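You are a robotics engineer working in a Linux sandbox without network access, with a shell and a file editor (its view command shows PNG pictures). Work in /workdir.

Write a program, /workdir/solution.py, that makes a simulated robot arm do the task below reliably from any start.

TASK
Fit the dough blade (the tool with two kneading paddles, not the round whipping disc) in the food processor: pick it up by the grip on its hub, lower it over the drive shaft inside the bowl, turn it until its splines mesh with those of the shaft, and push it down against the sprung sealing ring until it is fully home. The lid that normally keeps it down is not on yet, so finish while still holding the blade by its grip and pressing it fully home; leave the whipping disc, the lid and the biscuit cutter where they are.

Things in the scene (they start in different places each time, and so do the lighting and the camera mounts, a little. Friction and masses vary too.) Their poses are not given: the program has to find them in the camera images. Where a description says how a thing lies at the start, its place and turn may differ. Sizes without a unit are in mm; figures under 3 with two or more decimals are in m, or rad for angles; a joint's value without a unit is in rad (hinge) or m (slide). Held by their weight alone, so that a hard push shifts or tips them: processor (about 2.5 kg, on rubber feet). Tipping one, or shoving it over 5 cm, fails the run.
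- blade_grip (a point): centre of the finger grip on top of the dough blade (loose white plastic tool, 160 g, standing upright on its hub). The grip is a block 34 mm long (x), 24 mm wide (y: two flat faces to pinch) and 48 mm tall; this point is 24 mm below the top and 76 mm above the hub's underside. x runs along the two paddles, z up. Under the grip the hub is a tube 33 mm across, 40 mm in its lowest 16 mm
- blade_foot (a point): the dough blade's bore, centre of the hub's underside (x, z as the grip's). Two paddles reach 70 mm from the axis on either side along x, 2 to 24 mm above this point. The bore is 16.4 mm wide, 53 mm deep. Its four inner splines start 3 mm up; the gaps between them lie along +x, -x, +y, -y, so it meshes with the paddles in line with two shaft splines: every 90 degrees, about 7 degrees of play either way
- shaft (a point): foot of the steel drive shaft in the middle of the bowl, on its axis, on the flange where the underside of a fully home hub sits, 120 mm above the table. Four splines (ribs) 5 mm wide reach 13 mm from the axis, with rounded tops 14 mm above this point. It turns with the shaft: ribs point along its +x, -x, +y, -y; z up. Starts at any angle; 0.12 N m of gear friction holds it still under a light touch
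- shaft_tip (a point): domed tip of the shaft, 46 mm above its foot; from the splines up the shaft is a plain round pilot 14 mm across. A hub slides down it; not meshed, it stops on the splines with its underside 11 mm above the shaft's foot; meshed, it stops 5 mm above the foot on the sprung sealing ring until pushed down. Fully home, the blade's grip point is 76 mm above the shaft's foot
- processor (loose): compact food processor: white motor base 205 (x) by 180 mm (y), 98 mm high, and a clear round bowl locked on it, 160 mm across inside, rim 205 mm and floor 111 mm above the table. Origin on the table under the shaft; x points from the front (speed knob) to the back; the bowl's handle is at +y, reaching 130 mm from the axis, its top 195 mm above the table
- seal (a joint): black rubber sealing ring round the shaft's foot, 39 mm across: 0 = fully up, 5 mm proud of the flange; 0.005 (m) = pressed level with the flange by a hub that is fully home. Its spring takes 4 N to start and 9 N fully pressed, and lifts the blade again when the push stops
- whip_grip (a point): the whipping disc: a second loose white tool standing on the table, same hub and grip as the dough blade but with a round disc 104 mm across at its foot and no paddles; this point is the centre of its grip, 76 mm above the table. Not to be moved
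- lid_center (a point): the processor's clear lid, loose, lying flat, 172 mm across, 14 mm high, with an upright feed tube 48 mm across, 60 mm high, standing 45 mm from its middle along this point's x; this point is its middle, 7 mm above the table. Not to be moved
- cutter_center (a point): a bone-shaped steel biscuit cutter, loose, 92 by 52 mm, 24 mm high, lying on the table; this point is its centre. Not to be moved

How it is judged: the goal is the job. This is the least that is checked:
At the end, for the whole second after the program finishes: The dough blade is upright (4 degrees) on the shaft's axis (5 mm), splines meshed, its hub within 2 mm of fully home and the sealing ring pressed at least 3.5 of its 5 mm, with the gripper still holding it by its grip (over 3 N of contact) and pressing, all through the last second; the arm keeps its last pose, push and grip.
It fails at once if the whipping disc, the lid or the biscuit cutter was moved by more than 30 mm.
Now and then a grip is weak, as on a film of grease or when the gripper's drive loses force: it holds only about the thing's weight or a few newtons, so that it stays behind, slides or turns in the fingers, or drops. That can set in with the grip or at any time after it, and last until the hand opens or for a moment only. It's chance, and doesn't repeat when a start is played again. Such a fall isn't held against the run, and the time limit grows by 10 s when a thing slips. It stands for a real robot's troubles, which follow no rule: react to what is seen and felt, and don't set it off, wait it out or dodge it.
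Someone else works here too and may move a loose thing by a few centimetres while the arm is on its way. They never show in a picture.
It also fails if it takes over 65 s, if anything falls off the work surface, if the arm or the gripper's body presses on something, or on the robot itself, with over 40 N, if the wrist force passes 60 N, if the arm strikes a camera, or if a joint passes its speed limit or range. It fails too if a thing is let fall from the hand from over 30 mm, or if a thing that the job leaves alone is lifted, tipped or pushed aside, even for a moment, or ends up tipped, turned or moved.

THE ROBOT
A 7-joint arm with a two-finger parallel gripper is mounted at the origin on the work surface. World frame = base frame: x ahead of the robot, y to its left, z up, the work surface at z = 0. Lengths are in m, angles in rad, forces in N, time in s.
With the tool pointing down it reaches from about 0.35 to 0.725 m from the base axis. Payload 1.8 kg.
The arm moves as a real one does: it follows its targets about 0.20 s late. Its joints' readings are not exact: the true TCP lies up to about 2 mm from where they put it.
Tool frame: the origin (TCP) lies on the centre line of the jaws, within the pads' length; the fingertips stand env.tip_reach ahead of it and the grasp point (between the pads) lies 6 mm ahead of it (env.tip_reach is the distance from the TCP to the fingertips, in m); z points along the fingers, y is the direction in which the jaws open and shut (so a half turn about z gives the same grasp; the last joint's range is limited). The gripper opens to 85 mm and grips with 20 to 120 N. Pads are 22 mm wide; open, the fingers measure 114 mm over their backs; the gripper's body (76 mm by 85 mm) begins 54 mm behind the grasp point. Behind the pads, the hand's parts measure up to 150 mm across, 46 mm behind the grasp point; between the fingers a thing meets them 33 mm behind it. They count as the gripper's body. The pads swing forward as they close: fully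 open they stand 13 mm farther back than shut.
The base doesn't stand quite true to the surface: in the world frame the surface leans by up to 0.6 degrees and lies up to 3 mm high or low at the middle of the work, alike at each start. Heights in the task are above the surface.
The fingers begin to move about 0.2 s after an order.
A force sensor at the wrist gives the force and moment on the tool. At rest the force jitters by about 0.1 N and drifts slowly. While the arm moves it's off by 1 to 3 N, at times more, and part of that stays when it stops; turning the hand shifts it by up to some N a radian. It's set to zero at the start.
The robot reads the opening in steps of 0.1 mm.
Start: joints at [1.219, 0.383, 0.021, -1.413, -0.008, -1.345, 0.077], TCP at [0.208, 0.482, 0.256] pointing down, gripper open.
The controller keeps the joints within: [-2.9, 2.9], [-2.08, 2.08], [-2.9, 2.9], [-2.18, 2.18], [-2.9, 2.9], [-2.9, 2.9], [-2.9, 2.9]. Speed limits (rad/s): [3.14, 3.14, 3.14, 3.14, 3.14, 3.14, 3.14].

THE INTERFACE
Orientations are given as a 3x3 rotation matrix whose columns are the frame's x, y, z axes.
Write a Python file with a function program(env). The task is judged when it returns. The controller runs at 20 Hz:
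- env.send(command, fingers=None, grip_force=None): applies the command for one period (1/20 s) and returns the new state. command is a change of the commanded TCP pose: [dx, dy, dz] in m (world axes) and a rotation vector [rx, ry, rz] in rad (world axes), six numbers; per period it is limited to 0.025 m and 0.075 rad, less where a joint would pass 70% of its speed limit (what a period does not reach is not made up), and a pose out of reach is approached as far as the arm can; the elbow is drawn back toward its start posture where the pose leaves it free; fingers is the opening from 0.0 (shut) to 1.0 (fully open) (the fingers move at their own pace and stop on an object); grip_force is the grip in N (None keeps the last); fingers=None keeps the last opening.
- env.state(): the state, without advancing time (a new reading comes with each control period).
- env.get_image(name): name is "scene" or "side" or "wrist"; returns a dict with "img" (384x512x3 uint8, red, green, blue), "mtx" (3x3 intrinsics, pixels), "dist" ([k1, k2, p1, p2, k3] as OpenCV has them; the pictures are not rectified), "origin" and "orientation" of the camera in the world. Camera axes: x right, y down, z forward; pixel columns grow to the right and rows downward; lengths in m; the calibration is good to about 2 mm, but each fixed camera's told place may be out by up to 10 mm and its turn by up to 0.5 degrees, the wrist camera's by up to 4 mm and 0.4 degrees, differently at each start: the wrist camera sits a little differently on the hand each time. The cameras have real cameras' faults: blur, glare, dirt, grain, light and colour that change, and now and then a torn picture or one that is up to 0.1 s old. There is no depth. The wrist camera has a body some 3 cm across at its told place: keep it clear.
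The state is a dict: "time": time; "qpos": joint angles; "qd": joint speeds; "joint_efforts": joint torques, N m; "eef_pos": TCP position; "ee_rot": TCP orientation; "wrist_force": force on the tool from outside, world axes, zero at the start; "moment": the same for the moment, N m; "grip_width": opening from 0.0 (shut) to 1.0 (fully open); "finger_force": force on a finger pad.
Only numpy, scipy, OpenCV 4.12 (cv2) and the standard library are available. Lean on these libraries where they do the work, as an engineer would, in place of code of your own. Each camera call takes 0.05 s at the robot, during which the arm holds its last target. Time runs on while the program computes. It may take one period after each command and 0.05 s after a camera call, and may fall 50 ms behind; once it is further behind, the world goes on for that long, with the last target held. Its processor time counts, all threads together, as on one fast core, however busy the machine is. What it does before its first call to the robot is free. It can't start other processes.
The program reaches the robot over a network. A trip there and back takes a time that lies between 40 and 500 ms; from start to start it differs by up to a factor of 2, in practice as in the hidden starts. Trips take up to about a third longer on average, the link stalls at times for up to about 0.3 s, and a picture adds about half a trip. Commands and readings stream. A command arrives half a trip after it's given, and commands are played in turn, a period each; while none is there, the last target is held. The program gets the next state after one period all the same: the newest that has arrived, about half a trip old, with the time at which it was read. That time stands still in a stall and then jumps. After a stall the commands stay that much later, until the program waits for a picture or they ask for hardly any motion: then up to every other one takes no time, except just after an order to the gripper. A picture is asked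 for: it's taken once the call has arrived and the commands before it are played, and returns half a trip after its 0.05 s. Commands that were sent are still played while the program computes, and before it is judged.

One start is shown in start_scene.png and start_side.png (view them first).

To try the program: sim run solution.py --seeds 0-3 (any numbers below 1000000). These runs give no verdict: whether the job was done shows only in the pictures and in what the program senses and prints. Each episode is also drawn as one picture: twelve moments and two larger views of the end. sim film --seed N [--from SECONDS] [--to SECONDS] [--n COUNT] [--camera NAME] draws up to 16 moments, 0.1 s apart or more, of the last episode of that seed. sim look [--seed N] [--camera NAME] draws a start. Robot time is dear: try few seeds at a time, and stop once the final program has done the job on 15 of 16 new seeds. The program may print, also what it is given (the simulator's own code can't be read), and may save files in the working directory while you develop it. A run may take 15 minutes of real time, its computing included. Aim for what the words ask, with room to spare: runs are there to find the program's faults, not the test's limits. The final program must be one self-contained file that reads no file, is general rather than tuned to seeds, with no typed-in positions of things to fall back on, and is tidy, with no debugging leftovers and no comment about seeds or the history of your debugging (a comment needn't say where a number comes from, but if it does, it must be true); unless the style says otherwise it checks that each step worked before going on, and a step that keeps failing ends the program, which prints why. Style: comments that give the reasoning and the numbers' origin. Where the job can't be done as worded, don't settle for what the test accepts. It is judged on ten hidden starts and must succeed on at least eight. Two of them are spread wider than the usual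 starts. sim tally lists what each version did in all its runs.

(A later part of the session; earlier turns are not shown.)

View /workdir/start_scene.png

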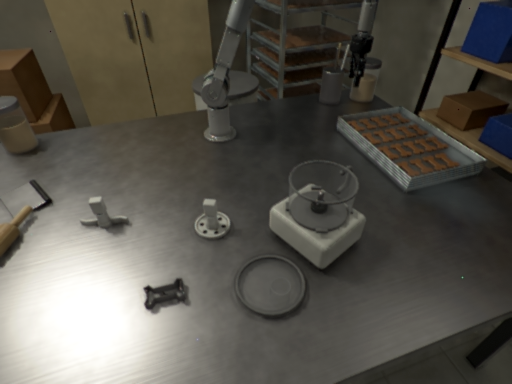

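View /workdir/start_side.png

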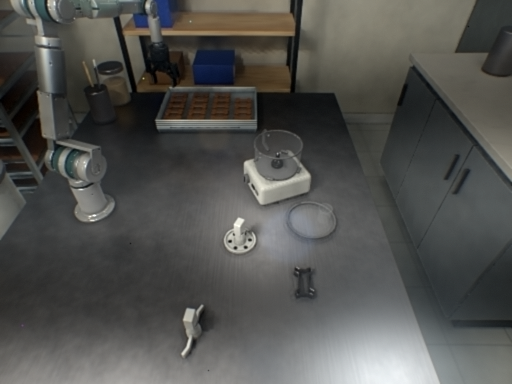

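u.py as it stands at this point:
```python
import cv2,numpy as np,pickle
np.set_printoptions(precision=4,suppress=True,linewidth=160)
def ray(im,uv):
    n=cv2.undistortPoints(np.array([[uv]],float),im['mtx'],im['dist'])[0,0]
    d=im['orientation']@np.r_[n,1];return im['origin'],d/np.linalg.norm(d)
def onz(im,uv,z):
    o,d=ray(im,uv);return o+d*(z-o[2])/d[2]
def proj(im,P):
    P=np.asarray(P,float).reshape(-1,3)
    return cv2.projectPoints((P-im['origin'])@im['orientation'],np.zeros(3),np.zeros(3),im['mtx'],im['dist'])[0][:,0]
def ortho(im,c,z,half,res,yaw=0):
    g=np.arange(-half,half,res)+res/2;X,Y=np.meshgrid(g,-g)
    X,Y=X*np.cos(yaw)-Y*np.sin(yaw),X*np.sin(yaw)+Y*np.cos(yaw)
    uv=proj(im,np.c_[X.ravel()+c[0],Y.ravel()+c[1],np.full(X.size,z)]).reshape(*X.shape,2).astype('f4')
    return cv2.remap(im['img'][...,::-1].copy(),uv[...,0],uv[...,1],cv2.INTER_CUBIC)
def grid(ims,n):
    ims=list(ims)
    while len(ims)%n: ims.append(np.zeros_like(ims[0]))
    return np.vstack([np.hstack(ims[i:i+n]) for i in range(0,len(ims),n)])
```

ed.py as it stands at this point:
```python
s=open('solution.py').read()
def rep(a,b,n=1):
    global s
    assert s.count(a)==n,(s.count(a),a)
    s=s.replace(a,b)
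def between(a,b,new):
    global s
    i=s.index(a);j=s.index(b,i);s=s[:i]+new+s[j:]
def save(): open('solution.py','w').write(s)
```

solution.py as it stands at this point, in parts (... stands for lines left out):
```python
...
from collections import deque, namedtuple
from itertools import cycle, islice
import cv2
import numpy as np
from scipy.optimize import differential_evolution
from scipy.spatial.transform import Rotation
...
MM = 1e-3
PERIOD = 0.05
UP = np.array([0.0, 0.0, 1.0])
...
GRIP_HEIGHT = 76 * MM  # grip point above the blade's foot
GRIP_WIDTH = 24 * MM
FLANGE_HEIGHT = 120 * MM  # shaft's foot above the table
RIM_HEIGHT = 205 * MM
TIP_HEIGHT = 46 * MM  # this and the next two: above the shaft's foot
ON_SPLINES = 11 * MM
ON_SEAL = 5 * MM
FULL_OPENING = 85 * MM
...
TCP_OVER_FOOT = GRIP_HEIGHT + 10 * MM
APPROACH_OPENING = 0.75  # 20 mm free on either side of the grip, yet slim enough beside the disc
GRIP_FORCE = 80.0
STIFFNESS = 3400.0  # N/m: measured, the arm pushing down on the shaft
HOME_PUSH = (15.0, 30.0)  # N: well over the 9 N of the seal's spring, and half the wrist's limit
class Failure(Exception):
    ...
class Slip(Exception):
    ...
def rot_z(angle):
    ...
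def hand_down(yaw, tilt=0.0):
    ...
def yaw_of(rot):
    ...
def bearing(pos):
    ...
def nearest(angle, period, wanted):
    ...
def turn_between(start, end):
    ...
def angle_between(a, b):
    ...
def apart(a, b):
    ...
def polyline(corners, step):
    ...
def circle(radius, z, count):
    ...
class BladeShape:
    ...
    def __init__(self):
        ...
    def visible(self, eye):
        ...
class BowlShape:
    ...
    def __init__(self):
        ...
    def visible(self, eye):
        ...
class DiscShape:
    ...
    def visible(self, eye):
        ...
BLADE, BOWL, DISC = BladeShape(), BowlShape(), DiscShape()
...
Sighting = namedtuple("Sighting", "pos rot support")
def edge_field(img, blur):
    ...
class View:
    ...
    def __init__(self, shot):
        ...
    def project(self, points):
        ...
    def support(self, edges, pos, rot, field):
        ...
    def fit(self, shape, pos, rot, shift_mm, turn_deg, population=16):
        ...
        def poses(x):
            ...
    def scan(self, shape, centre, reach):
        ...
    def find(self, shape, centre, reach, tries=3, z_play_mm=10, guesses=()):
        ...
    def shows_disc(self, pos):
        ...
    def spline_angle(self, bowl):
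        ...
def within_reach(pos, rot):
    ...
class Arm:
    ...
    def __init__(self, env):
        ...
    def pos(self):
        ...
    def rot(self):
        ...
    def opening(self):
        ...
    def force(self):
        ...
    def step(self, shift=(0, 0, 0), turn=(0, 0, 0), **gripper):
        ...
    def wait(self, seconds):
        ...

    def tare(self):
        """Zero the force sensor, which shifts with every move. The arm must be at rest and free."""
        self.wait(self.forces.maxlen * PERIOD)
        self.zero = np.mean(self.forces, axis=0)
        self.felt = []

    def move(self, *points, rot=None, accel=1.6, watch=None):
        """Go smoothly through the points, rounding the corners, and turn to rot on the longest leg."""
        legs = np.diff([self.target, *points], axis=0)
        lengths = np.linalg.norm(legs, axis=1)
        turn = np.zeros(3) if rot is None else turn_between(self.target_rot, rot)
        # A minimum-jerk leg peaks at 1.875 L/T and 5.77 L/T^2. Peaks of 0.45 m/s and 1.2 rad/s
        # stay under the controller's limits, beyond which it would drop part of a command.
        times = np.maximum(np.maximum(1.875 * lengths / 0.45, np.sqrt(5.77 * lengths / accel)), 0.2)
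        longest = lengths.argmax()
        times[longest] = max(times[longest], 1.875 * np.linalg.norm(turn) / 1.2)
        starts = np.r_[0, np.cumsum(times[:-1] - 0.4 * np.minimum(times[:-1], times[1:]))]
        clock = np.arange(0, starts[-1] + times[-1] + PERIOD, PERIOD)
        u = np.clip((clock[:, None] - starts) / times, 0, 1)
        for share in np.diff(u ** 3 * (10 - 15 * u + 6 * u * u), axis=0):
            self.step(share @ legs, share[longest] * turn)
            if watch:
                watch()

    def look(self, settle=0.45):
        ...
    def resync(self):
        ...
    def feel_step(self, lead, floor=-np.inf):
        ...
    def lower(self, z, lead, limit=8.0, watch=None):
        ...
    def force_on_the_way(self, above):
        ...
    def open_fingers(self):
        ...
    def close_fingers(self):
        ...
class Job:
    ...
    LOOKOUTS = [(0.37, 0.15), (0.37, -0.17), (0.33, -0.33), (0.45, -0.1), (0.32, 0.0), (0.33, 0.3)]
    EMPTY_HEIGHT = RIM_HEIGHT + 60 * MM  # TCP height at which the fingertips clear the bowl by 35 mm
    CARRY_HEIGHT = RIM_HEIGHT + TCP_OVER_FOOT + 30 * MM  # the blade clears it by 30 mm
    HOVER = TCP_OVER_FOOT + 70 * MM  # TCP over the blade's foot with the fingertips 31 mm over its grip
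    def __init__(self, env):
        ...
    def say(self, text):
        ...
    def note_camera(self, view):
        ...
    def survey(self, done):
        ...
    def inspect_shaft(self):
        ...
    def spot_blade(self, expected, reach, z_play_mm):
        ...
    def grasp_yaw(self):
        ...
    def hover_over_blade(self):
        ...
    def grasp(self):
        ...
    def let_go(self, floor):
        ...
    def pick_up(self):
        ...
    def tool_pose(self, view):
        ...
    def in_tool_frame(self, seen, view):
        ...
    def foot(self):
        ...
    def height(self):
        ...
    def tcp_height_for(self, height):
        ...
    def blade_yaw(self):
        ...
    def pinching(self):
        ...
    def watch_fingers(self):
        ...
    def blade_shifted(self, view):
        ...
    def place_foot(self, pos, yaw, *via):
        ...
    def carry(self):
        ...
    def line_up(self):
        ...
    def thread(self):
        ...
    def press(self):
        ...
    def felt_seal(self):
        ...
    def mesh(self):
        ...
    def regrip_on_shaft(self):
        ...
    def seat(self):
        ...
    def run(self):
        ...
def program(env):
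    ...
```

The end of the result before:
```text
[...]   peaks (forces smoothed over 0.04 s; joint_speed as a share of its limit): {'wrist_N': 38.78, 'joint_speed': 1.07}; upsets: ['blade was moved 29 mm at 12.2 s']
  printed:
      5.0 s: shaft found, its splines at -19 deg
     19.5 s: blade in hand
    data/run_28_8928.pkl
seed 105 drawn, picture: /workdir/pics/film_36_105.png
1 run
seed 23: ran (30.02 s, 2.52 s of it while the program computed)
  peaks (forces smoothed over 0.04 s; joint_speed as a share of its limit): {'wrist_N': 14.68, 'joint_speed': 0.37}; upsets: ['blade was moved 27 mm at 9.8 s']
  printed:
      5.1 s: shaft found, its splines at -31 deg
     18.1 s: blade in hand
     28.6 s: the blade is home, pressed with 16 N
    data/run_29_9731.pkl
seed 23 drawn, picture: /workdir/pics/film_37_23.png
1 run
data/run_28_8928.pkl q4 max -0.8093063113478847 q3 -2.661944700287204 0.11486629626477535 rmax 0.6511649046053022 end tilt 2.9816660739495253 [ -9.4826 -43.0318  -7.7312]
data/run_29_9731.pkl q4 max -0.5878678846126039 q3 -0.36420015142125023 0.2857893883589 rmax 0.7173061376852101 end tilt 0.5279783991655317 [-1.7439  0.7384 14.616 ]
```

```bash
cd /workdir; python3 -c "
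from u import *
sh,log=pickle.load(open('data/run_28_8928.pkl','rb'))
for l in log[::5]:s=l[2];print('%.1f'%s['time'],s['eef_pos'].round(2),'%4.0f'%np.degrees(np.arctan2(s['ee_rot'][1,0],s['ee_rot'][0,0])),s['qpos'].round(2))
"
```

```text
0.0 [0.2  0.48 0.25]   67 [ 1.22  0.39  0.03 -1.42  0.   -1.34  0.08]
0.2 [0.2  0.48 0.25]   67 [ 1.22  0.39  0.03 -1.42  0.   -1.34  0.08]
0.5 [0.21 0.48 0.26]   65 [ 1.22  0.37  0.01 -1.43 -0.   -1.34  0.09]
0.7 [0.22 0.45 0.27]   59 [ 1.22  0.3  -0.03 -1.48 -0.02 -1.32  0.15]
1.0 [0.25 0.39 0.3 ]   48 [ 1.21  0.19 -0.11 -1.57 -0.05 -1.31  0.28]
1.2 [0.29 0.31 0.34]   32 [ 1.17  0.06 -0.19 -1.63 -0.12 -1.3   0.44]
1.5 [0.33 0.23 0.37]   17 [ 1.1  -0.03 -0.27 -1.65 -0.19 -1.31  0.58]
1.7 [0.36 0.18 0.39]    6 [ 1.03 -0.08 -0.3  -1.65 -0.24 -1.32  0.66]
2.0 [0.37 0.15 0.4 ]    1 [ 0.97 -0.09 -0.3  -1.64 -0.26 -1.33  0.69]
2.2 [0.37 0.15 0.4 ]    0 [ 0.94 -0.09 -0.28 -1.64 -0.26 -1.33  0.69]
3.5 [0.37 0.15 0.4 ]    0 [ 0.9  -0.1  -0.24 -1.64 -0.26 -1.33  0.69]
3.7 [0.38 0.15 0.4 ]    1 [ 0.89 -0.08 -0.24 -1.64 -0.24 -1.32  0.65]
4.0 [0.4  0.18 0.36]   10 [ 0.83  0.05 -0.24 -1.59 -0.12 -1.3   0.44]
4.2 [0.44 0.22 0.3 ]   22 [ 0.72  0.26 -0.18 -1.48  0.   -1.32  0.16]
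4.5 [0.46 0.25 0.27]   29 [ 0.66  0.38 -0.13 -1.4   0.04 -1.35  0.03]
4.7 [0.46 0.25 0.26]   29 [ 0.64  0.4  -0.11 -1.38  0.04 -1.36  0.02]
5.3 [0.46 0.25 0.26]   29 [ 0.63  0.4  -0.1  -1.38  0.04 -1.37  0.03]
5.6 [0.46 0.24 0.27]   29 [ 0.62  0.39 -0.1  -1.39  0.04 -1.36  0.03]
5.8 [0.45 0.21 0.28]   27 [ 0.6   0.32 -0.12 -1.45  0.03 -1.34  0.02]
6.1 [0.44 0.14 0.3 ]   22 [ 0.55  0.2  -0.17 -1.56  0.02 -1.31 -0.  ]
6.3 [0.42 0.05 0.33]   15 [ 0.46  0.06 -0.26 -1.64  0.   -1.29 -0.07]
6.6 [ 0.4  -0.06  0.36]    8 [ 0.33 -0.04 -0.37 -1.65  0.01 -1.28 -0.18]
6.8 [ 0.38 -0.13  0.38]    3 [ 0.2  -0.06 -0.45 -1.61  0.05 -1.29 -0.31]
7.1 [ 0.37 -0.17  0.4 ]   -0 [ 0.11 -0.06 -0.48 -1.58  0.09 -1.3  -0.38]
7.3 [ 0.37 -0.17  0.4 ]   -0 [ 0.06 -0.06 -0.45 -1.57  0.11 -1.3  -0.4 ]
8.4 [ 0.37 -0.17  0.4 ]   -0 [-0.01 -0.06 -0.39 -1.58  0.11 -1.3  -0.41]
8.7 [ 0.37 -0.17  0.4 ]   -0 [-0.02 -0.07 -0.38 -1.58  0.11 -1.3  -0.41]
8.9 [ 0.37 -0.17  0.4 ]   -1 [-0.05 -0.07 -0.35 -1.58  0.11 -1.3  -0.4 ]
9.2 [ 0.37 -0.18  0.39]   -4 [-0.09 -0.05 -0.33 -1.58  0.12 -1.29 -0.36]
9.4 [ 0.38 -0.19  0.38]  -11 [-0.13 -0.02 -0.31 -1.58  0.11 -1.28 -0.27]
9.7 [ 0.39 -0.21  0.37]  -22 [-0.17  0.04 -0.3  -1.55  0.1  -1.27 -0.12]
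9.9 [ 0.41 -0.23  0.36]  -35 [-0.21  0.12 -0.29 -1.51  0.1  -1.26  0.09]
10.2 [ 0.43 -0.27  0.34]  -52 [-0.26  0.23 -0.29 -1.44  0.1  -1.27  0.33]
10.4 [ 0.45 -0.3   0.32]  -68 [-0.32  0.35 -0.3  -1.33  0.11 -1.31  0.57]
10.7 [ 0.46 -0.33  0.3 ]  -83 [-0.37  0.46 -0.3  -1.22  0.13 -1.36  0.8 ]
10.9 [ 0.48 -0.36  0.29]  -96 [-0.42  0.55 -0.29 -1.11  0.15 -1.42  0.99]
11.1 [ 0.49 -0.38  0.28] -104 [-0.46  0.62 -0.27 -1.03  0.16 -1.47  1.12]
11.4 [ 0.5  -0.4   0.27] -114 [-0.52  0.69 -0.24 -0.92  0.16 -1.52  1.28]
11.7 [ 0.5  -0.41  0.27] -117 [-0.54  0.71 -0.23 -0.89  0.15 -1.55  1.32]
11.9 [ 0.5  -0.41  0.26] -118 [-0.55  0.72 -0.2  -0.87  0.13 -1.55  1.36]
12.2 [ 0.5  -0.42  0.22] -119 [-0.56  0.74 -0.18 -0.97  0.12 -1.44  1.37]
12.4 [ 0.5  -0.42  0.17] -119 [-0.56  0.76 -0.16 -1.06  0.12 -1.32  1.37]
13.4 [ 0.5  -0.42  0.15] -119 [-0.59  0.75 -0.11 -1.1   0.08 -1.29  1.39]
13.6 [ 0.5  -0.41  0.15] -119 [-0.59  0.75 -0.1  -1.11  0.07 -1.29  1.41]
13.9 [ 0.52 -0.38  0.15] -118 [-0.55  0.74 -0.08 -1.13  0.07 -1.28  1.44]
14.6 [ 0.51 -0.39  0.16] -118 [-0.56  0.73 -0.05 -1.14  0.04 -1.28  1.46]
14.8 [ 0.51 -0.39  0.16] -118 [-0.56  0.73 -0.05 -1.14  0.04 -1.28  1.46]
15.1 [ 0.51 -0.39  0.15] -118 [-0.57  0.73 -0.04 -1.15  0.03 -1.26  1.46]
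15.3 [ 0.51 -0.39  0.14] -119 [-0.57  0.73 -0.03 -1.17  0.02 -1.24  1.47]
15.6 [ 0.51 -0.39  0.14] -119 [-0.58  0.74 -0.02 -1.17  0.02 -1.23  1.47]
15.8 [ 0.51 -0.39  0.13] -119 [-0.58  0.74 -0.01 -1.18  0.01 -1.22  1.48]
16.1 [ 0.51 -0.39  0.12] -119 [-0.59  0.75 -0.   -1.19  0.   -1.2   1.48]
16.3 [ 0.51 -0.39  0.12] -119 [-0.59  0.75  0.   -1.2  -0.   -1.19  1.48]
16.6 [ 0.51 -0.39  0.11] -119 [-0.59  0.75  0.01 -1.21 -0.01 -1.18  1.49]
16.8 [ 0.51 -0.39  0.11] -119 [-0.6   0.75  0.02 -1.21 -0.01 -1.17  1.49]
17.1 [ 0.51 -0.39  0.09] -119 [-0.6   0.77  0.02 -1.24 -0.01 -1.13  1.49]
17.3 [ 0.51 -0.39  0.09] -119 [-0.6   0.78  0.02 -1.24 -0.02 -1.12  1.49]
17.6 [ 0.51 -0.39  0.09] -119 [-0.6   0.78  0.03 -1.24 -0.02 -1.12  1.5 ]
17.8 [ 0.51 -0.39  0.08] -119 [-0.61  0.78  0.03 -1.24 -0.03 -1.12  1.5 ]
18.1 [ 0.51 -0.39  0.09] -119 [-0.61  0.77  0.04 -1.24 -0.03 -1.12  1.5 ]
18.6 [ 0.51 -0.39  0.09] -119 [-0.61  0.77  0.04 -1.24 -0.03 -1.12  1.5 ]
18.9 [ 0.51 -0.38  0.09] -119 [-0.61  0.77  0.04 -1.24 -0.03 -1.14  1.5 ]
19.1 [ 0.51 -0.39  0.1 ] -119 [-0.61  0.76  0.05 -1.23 -0.04 -1.16  1.51]
19.7 [ 0.51 -0.39  0.11] -119 [-0.62  0.75  0.05 -1.23 -0.04 -1.16  1.51]
19.9 [ 0.51 -0.39  0.11] -119 [-0.62  0.75  0.05 -1.22 -0.04 -1.17  1.51]
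20.2 [ 0.51 -0.39  0.13] -119 [-0.62  0.73  0.06 -1.19 -0.04 -1.23  1.51]
20.4 [ 0.51 -0.39  0.19] -119 [-0.63  0.69  0.07 -1.11 -0.05 -1.35  1.51]
20.7 [ 0.51 -0.39  0.26] -119 [-0.63  0.66  0.09 -0.94 -0.06 -1.54  1.52]
20.9 [ 0.51 -0.39  0.31] -119 [-0.63  0.65  0.11 -0.82 -0.07 -1.66  1.53]
21.2 [ 0.51 -0.38  0.32] -122 [-0.63  0.64  0.11 -0.81 -0.07 -1.68  1.57]
21.4 [ 0.51 -0.36  0.32] -125 [-0.6   0.62  0.1  -0.85 -0.06 -1.67  1.66]
21.7 [ 0.51 -0.34  0.32] -132 [-0.55  0.58  0.07 -0.92 -0.04 -1.64  1.81]
21.9 [ 0.52 -0.3   0.32] -142 [-0.48  0.53  0.04 -1.   -0.02 -1.61  2.03]
22.2 [ 0.52 -0.25  0.32] -154 [-0.38  0.48 -0.   -1.08  0.   -1.57  2.31]
22.4 [ 0.52 -0.19  0.32] -169 [-0.26  0.43 -0.04 -1.16  0.02 -1.55  2.65]
22.7 [ 0.52 -0.14  0.32] -180 [-0.04  0.45 -0.26 -1.17  0.12 -1.54  2.85]
22.9 [ 0.51 -0.11  0.31]  168 [ 0.27  0.62 -0.83 -1.13  0.46 -1.6   2.89]
23.2 [ 0.51 -0.08  0.31]  159 [ 0.41  0.81 -1.25 -1.1   0.78 -1.72  2.9 ]
23.4 [ 0.51 -0.04  0.31]  148 [ 0.41  1.1  -1.77 -1.1   1.24 -2.    2.9 ]
23.7 [ 0.5  -0.03  0.32]  140 [ 0.25  1.34 -2.28 -1.17  1.67 -2.37  2.9 ]
23.9 [0.47 0.   0.31]  134 [ 0.19  1.47 -2.55 -1.28  1.78 -2.59  2.9 ]
```

```bash
cd /workdir; cat > e10.py <<'E'
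from ed import *
rep("turn = np.zeros(3) if rot is None else turn_between(self.target_rot, rot)\n","turn = np.zeros(3) if rot is None else self.turn_to(points[-1], rot)\n")
rep('''    def move(self, *points''','''    def turn_to(self, pos, rot):
        """The turn that gives the tool this orientation at pos, the way round the last joint can go.

        That joint is mid-range when the tool's x points away from the base, and can't pass through
        the opposite direction. Driven against its stop, it makes the elbow swing down instead.
        """
        start = nearest(yaw_of(self.target_rot), 2 * np.pi, bearing(self.target))
        end = nearest(yaw_of(rot), 2 * np.pi, bearing(pos))
        turn = turn_between(self.target_rot, rot)
        if abs(end - start - turn[2]) > np.pi:
            turn *= 1 - 2 * np.pi / np.linalg.norm(turn)
        return turn

    def move(self, *points''')
save()
E
python3 e10.py; python3 - <<'E'
# offline: wrist angle, tilt and per-step size along paths between random poses
import numpy as np, solution as S
rng=np.random.default_rng(0);worst=np.zeros(5)
class Env:
    def __init__(s,p,R): s.p,s.R,s.log=p,R,[]
    def state(s): return dict(eef_pos=s.p,ee_rot=s.R,wrist_force=np.zeros(3))
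    def send(s,c,**k):
        s.p=s.p+c[:3];s.R=S.Rotation.from_rotvec(c[3:]).as_matrix()@s.R
        s.log.append([abs(S.nearest(S.yaw_of(s.R)-S.bearing(s.p),2*np.pi,0)),np.arccos(min(1,-s.R[2,2])),np.linalg.norm(c[:3]),np.linalg.norm(c[3:]),np.linalg.norm(s.p-.284*s.R[:,2]-[0,0,.214])]);return s.state()
for i in range(400):
    a,b=rng.uniform(-.8,.1),rng.uniform(.1,.7);P=lambda t,z:np.r_[rng.uniform(.4,.74)*np.array([np.cos(t),np.sin(t)]),z]
    p=P(a,.106);e=Env(p,S.hand_down(a+rng.uniform(-1.57,1.57)));arm=S.Arm(e);R=S.hand_down(b+rng.uniform(-.79,.79));q=P(b,.316)
    arm.move(np.r_[p[:2],.316],q,rot=R,accel=.9);assert S.angle_between(arm.target_rot,R)<1e-6 and np.allclose(e.p,S.within_reach(q,R)[0])
    worst=np.maximum(worst,np.max(e.log,0))
print('max wrist angle, tilt, step m, step rad, span',worst.round(3))
E
sim run solution.py --seeds 105
```

```text
max wrist angle, tilt, step m, step rad, span [1.569 0.164 0.022 0.062 0.78 ]
seed 105: ran (35.48 s, 2.19 s of it while the program computed)
  peaks (forces smoothed over 0.04 s; joint_speed as a share of its limit): {'wrist_N': 17.92, 'joint_speed': 0.4}; upsets: ['blade was moved 29 mm at 12.1 s']
  printed:
      5.0 s: shaft found, its splines at -19 deg
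     19.5 s: blade in hand
     34.0 s: the blade is home, pressed with 18 N
seed 105 drawn, picture: /workdir/pics/film_38_105.png
1 run
```

```bash
cd /workdir; awk 'length>120' solution.py; sim run solution.py --seeds 200-207 | grep -v drawn
```

```text
seed 200: ran (24.59 s, 1.56 s of it while the program computed)
  peaks (forces smoothed over 0.04 s; joint_speed as a share of its limit): {'wrist_N': 21.6, 'joint_speed': 0.43}
  printed:
      4.8 s: shaft found, its splines at 13 deg
     12.9 s: blade in hand
     23.2 s: the blade is home, pressed with 22 N
seed 201: ran (23.67 s, 1.62 s of it while the program computed)
  peaks (forces smoothed over 0.04 s; joint_speed as a share of its limit): {'wrist_N': 21.61, 'joint_speed': 0.41}
  printed:
      4.9 s: shaft found, its splines at -40 deg
     12.6 s: blade in hand
     22.3 s: the blade is home, pressed with 22 N
seed 202: ran (30.89 s, 2.02 s of it while the program computed)
  peaks (forces smoothed over 0.04 s; joint_speed as a share of its limit): {'wrist_N': 18.54, 'joint_speed': 0.37}
  printed:
      5.0 s: shaft found, its splines at -0 deg
     17.6 s: blade in hand
     29.4 s: the blade is home, pressed with 18 N
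seed 203: ran (23.98 s, 1.74 s of it while the program computed)
  peaks (forces smoothed over 0.04 s; joint_speed as a share of its limit): {'wrist_N': 22.79, 'joint_speed': 0.44}; upsets: ['blade was moved 23 mm at 6.4 s']
  printed:
      4.8 s: shaft found, its splines at 13 deg
     13.1 s: blade in hand
     22.6 s: the blade is home, pressed with 23 N
seed 204: ran (26.16 s, 1.52 s of it while the program computed)
  peaks (forces smoothed over 0.04 s; joint_speed as a share of its limit): {'wrist_N': 17.82, 'joint_speed': 0.44}
  printed:
      4.8 s: shaft found, its splines at 44 deg
     13.5 s: blade in hand
     24.8 s: the blade is home, pressed with 19 N
seed 205: ran (25.43 s, 1.88 s of it while the program computed)
  peaks (forces smoothed over 0.04 s; joint_speed as a share of its limit): {'wrist_N': 23.6, 'joint_speed': 0.49}; upsets: ['blade was moved 21 mm at 6.2 s']
  printed:
      5.0 s: shaft found, its splines at 9 deg
     13.4 s: blade in hand
     24.0 s: the blade is home, pressed with 24 N
seed 206: ran (32.78 s, 2.37 s of it while the program computed)
  peaks (forces smoothed over 0.04 s; joint_speed as a share of its limit): {'wrist_N': 20.12, 'joint_speed': 0.48}; upsets: ['blade was moved 22 mm at 10.6 s']
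  printed:
      4.8 s: shaft found, its splines at 41 deg
     17.8 s: blade in hand
     31.4 s: the blade is home, pressed with 20 N
seed 207: ran (30.54 s, 2.41 s of it while the program computed)
  peaks (forces smoothed over 0.04 s; joint_speed as a share of its limit): {'wrist_N': 17.3, 'joint_speed': 0.42}; upsets: ['blade was moved 16 mm at 9.6 s']
  printed:
      5.0 s: shaft found, its splines at 8 deg
     17.4 s: blade in hand
     29.1 s: the blade is home, pressed with 18 N
8 run
```

```bash
cd /workdir; sim run solution.py --seeds 208-215 | grep -v drawn; python3 -c "
from u import *
import glob
ims=[]
for s in range(200,216):
    im=cv2.imread(sorted(glob.glob(f'pics/film_*_{s}.png'))[-1]);ims.append(cv2.resize(im[675:],(720,270),interpolation=cv2.INTER_AREA))
cv2.imwrite('m.png',grid(ims,3))"; sim tally
```

View /workdir/m.png

```text
seed 208: ran (24.22 s, 1.68 s of it while the program computed)
  peaks (forces smoothed over 0.04 s; joint_speed as a share of its limit): {'wrist_N': 22.79, 'joint_speed': 0.56}
  printed:
      5.0 s: shaft found, its splines at -20 deg
     12.8 s: blade in hand
     22.8 s: the blade is home, pressed with 23 N
seed 209: ran (28.56 s, 2.19 s of it while the program computed)
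  peaks (forces smoothed over 0.04 s; joint_speed as a share of its limit): {'wrist_N': 17.68, 'joint_speed': 0.41}
  printed:
      5.0 s: shaft found, its splines at 40 deg
     15.9 s: blade in hand
     27.1 s: the blade is home, pressed with 19 N
seed 210: ran (31.96 s, 2.09 s of it while the program computed)
  peaks (forces smoothed over 0.04 s; joint_speed as a share of its limit): {'wrist_N': 23.63, 'joint_speed': 0.47}; upsets: ['blade was moved 23 mm at 7.2 s']
  printed:
      5.0 s: shaft found, its splines at 42 deg
     20.1 s: blade in hand
     30.6 s: the blade is home, pressed with 23 N
seed 211: ran (27.22 s, 1.85 s of it while the program computed)
  peaks (forces smoothed over 0.04 s; joint_speed as a share of its limit): {'wrist_N': 18.32, 'joint_speed': 0.4}; upsets: ['blade was moved 22 mm at 7.2 s']
  printed:
      5.4 s: shaft found, its splines at 24 deg
     15.3 s: blade in hand
     25.7 s: the blade is home, pressed with 19 N
seed 212: ran (29.94 s, 2.23 s of it while the program computed)
  peaks (forces smoothed over 0.04 s; joint_speed as a share of its limit): {'wrist_N': 18.31, 'joint_speed': 0.45}
  printed:
      5.1 s: shaft found, its splines at 24 deg
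     16.5 s: blade in hand
     28.5 s: the blade is home, pressed with 19 N
seed 213: ran (23.2 s, 1.49 s of it while the program computed)
  peaks (forces smoothed over 0.04 s; joint_speed as a share of its limit): {'wrist_N': 21.8, 'joint_speed': 0.47}
  printed:
      4.7 s: shaft found, its splines at -19 deg
     12.1 s: blade in hand
     21.8 s: the blade is home, pressed with 22 N
seed 214: ran (32.24 s, 2.38 s of it while the program computed)
  peaks (forces smoothed over 0.04 s; joint_speed as a share of its limit): {'wrist_N': 18.12, 'joint_speed': 0.41}; upsets: ['blade was moved 24 mm at 10.6 s']
  printed:
      5.1 s: shaft found, its splines at 42 deg
     18.6 s: blade in hand
     30.8 s: the blade is home, pressed with 19 N
seed 215: ran (25.12 s, 1.81 s of it while the program computed)
  peaks (forces smoothed over 0.04 s; joint_speed as a share of its limit): {'wrist_N': 19.67, 'joint_speed': 0.42}; upsets: ['blade was moved 25 mm at 6.5 s']
  printed:
      4.8 s: shaft found, its splines at 35 deg
     14.0 s: blade in hand
     23.7 s: the blade is home, pressed with 21 N
8 run
versions 1-2: 2 runs
version 3, ex3.py: 4 runs, on seeds 5-8; peak wrist force 4 N, highest fall 0 mm, largest shift of a thing to be left alone 0 mm
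version 4, dev.py: 2 runs, on seeds 5-6; peak wrist force 28 N, highest fall 0 mm, largest shift of a thing to be left alone 0 mm
version 5, dev.py: 6 runs, on seeds 7-12; peak wrist force 26 N, highest fall 3 mm, largest shift of a thing to be left alone 0 mm
version 6, dev.py: 8 runs, on seeds 13-20; peak wrist force 30 N, highest fall 0 mm, largest shift of a thing to be left alone 0 mm
version 7, dev.py: 1 runs, on seeds 15; peak wrist force 25 N, highest fall 0 mm, largest shift of a thing to be left alone 0 mm
version 8, dev.py: 1 runs, on seeds 21; peak wrist force 25 N, highest fall 0 mm, largest shift of a thing to be left alone 0 mm
version 9, dev.py: 1 runs, on seeds 22; peak wrist force 23 N, highest fall 39 mm, largest shift of a thing to be left alone 0 mm
version 10, dev.py: 1 runs, on seeds 23; peak wrist force 19 N, highest fall 8 mm, largest shift of a thing to be left alone 0 mm
version 11, dev.py: 1 runs, on seeds 24; peak wrist force 22 N, highest fall 0 mm, largest shift of a thing to be left alone 0 mm
version 12, solution.py: 8 runs, on seeds 100-107; peak wrist force 41 N, highest fall 0 mm, largest shift of a thing to be left alone 0 mm
version 13, dev.py: 2 runs, on seeds 23,105; peak wrist force 39 N, highest fall 0 mm, largest shift of a thing to be left alone 0 mm
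version 14, solution.py as it stands: 17 runs, on seeds 105,200-215; peak wrist force 24 N, highest fall 0 mm, largest shift of a thing to be left alone 0 mm
```

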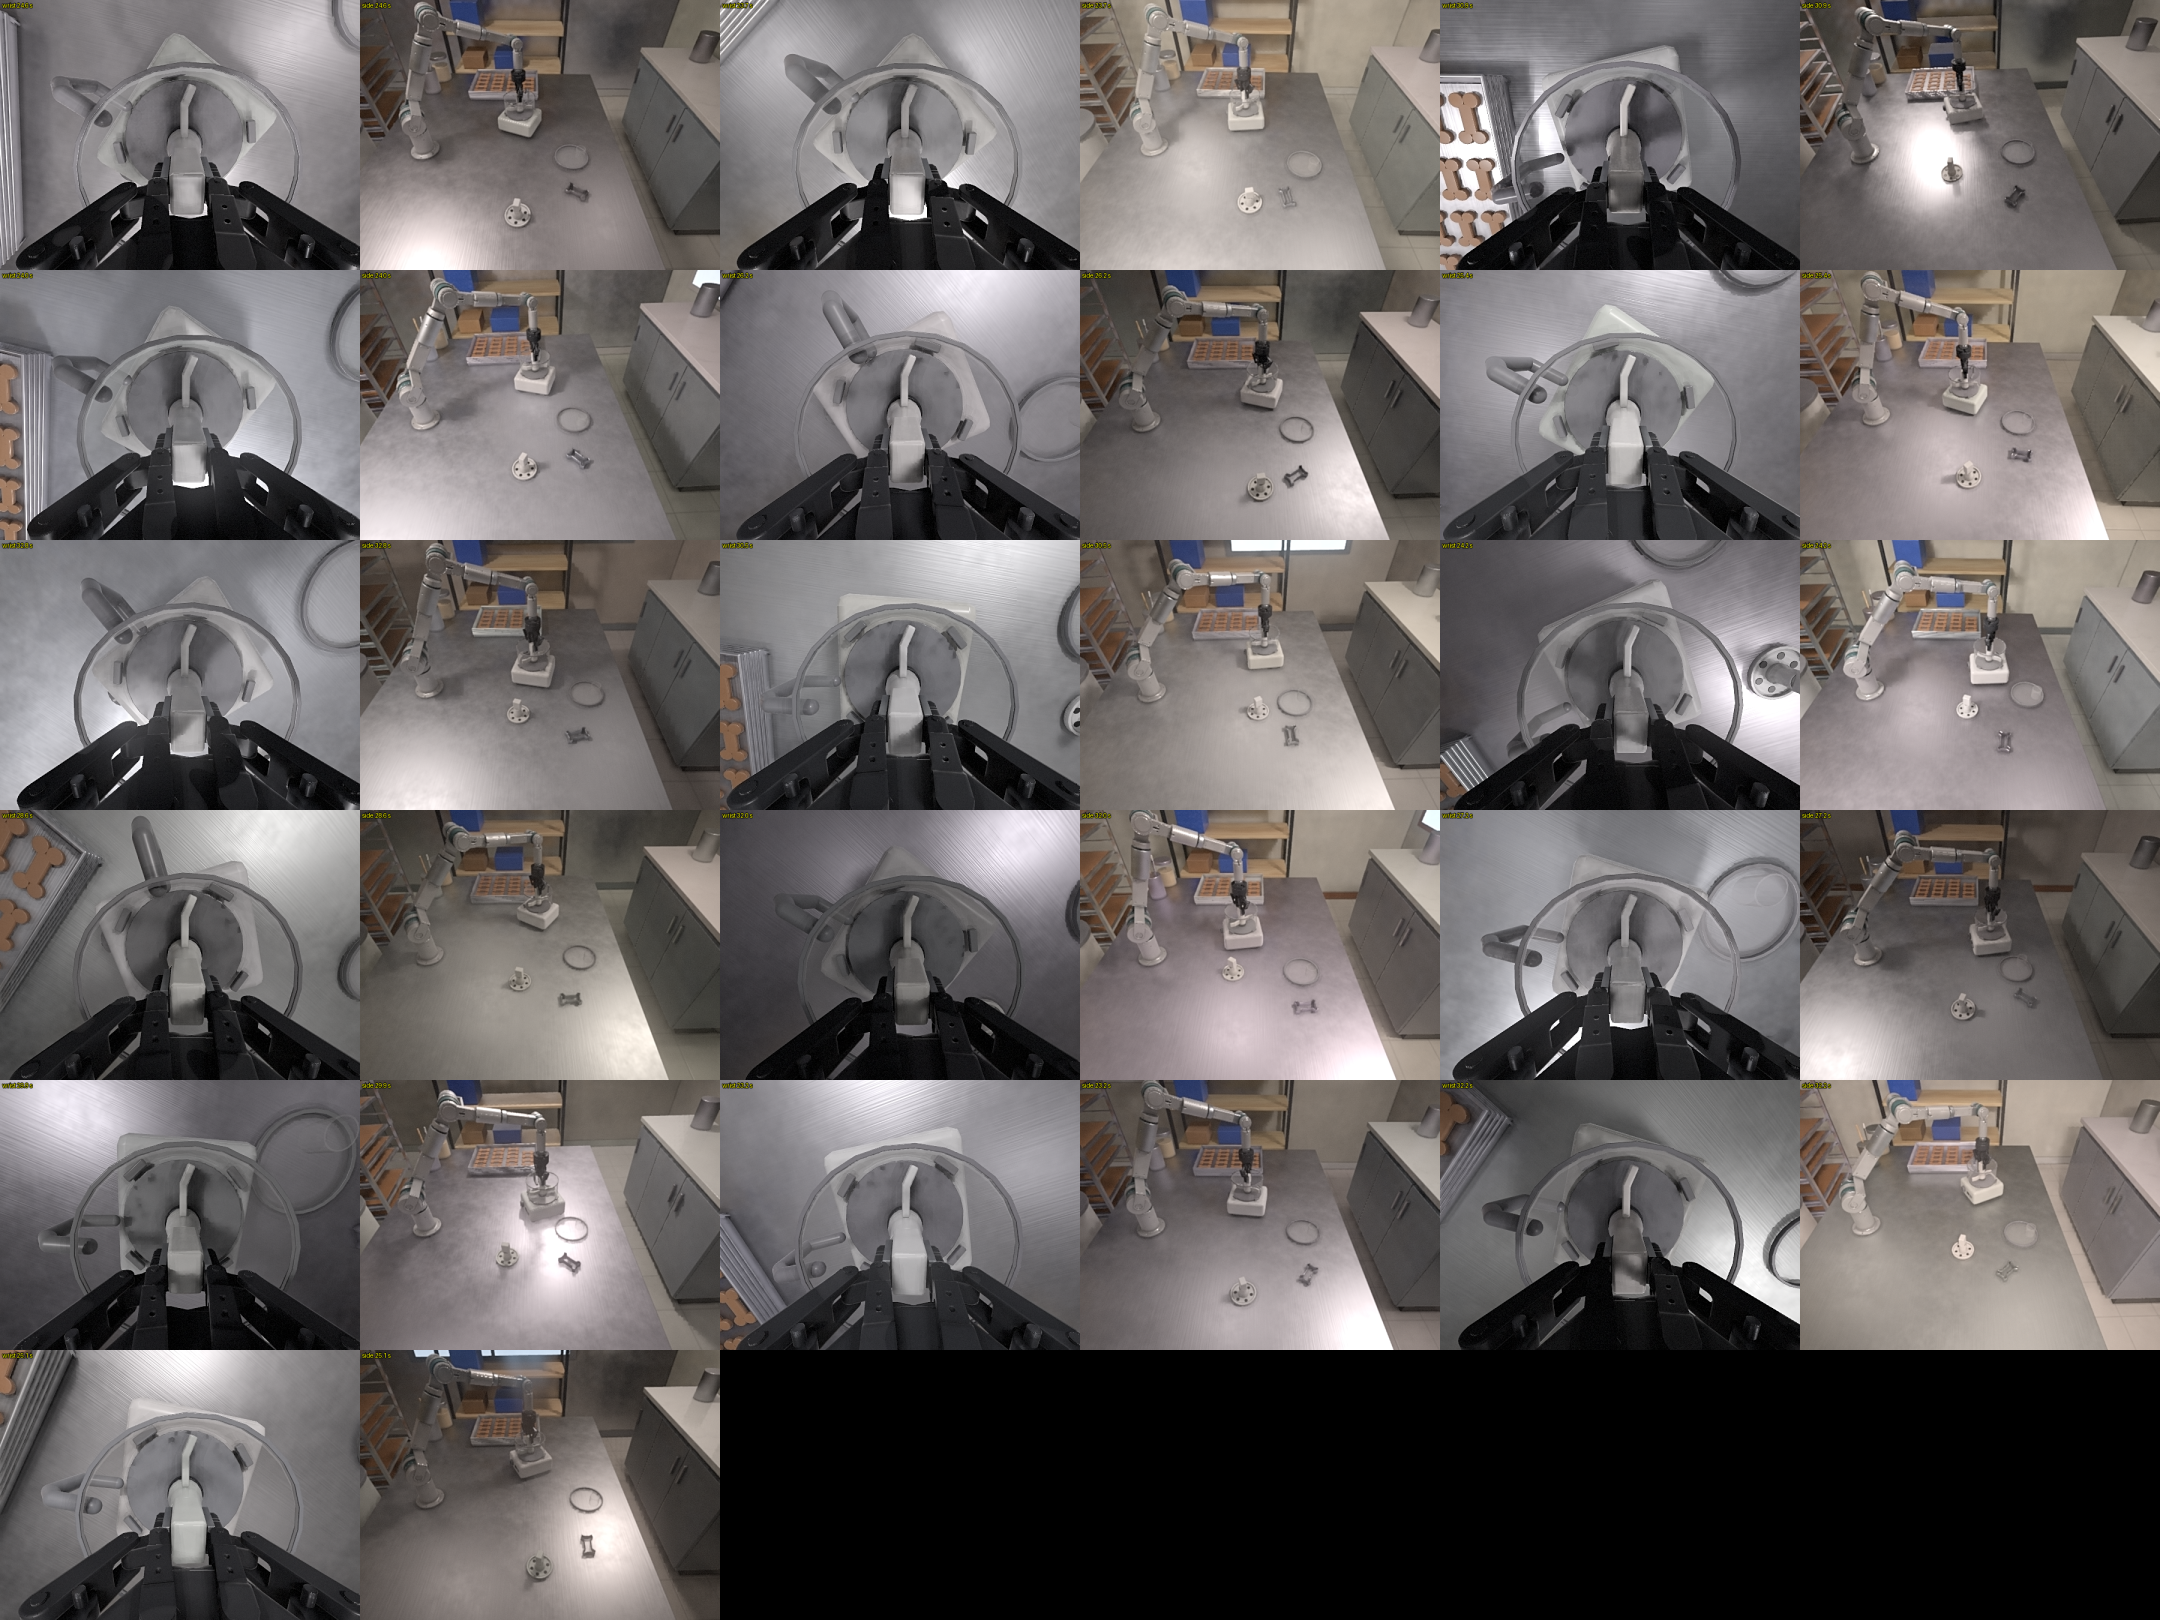

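```bash
cd /workdir; grep -niE "dbg|seed|pickle|open\(|debug" solution.py; grep -n "^import\|^from" solution.py; wc -l solution.py
```

```text
9:from collections import deque, namedtuple
10:from itertools import cycle, islice
12:import cv2
13:import numpy as np
14:from scipy.optimize import differential_evolution
15:from scipy.spatial.transform import Rotation
827 solution.py
```

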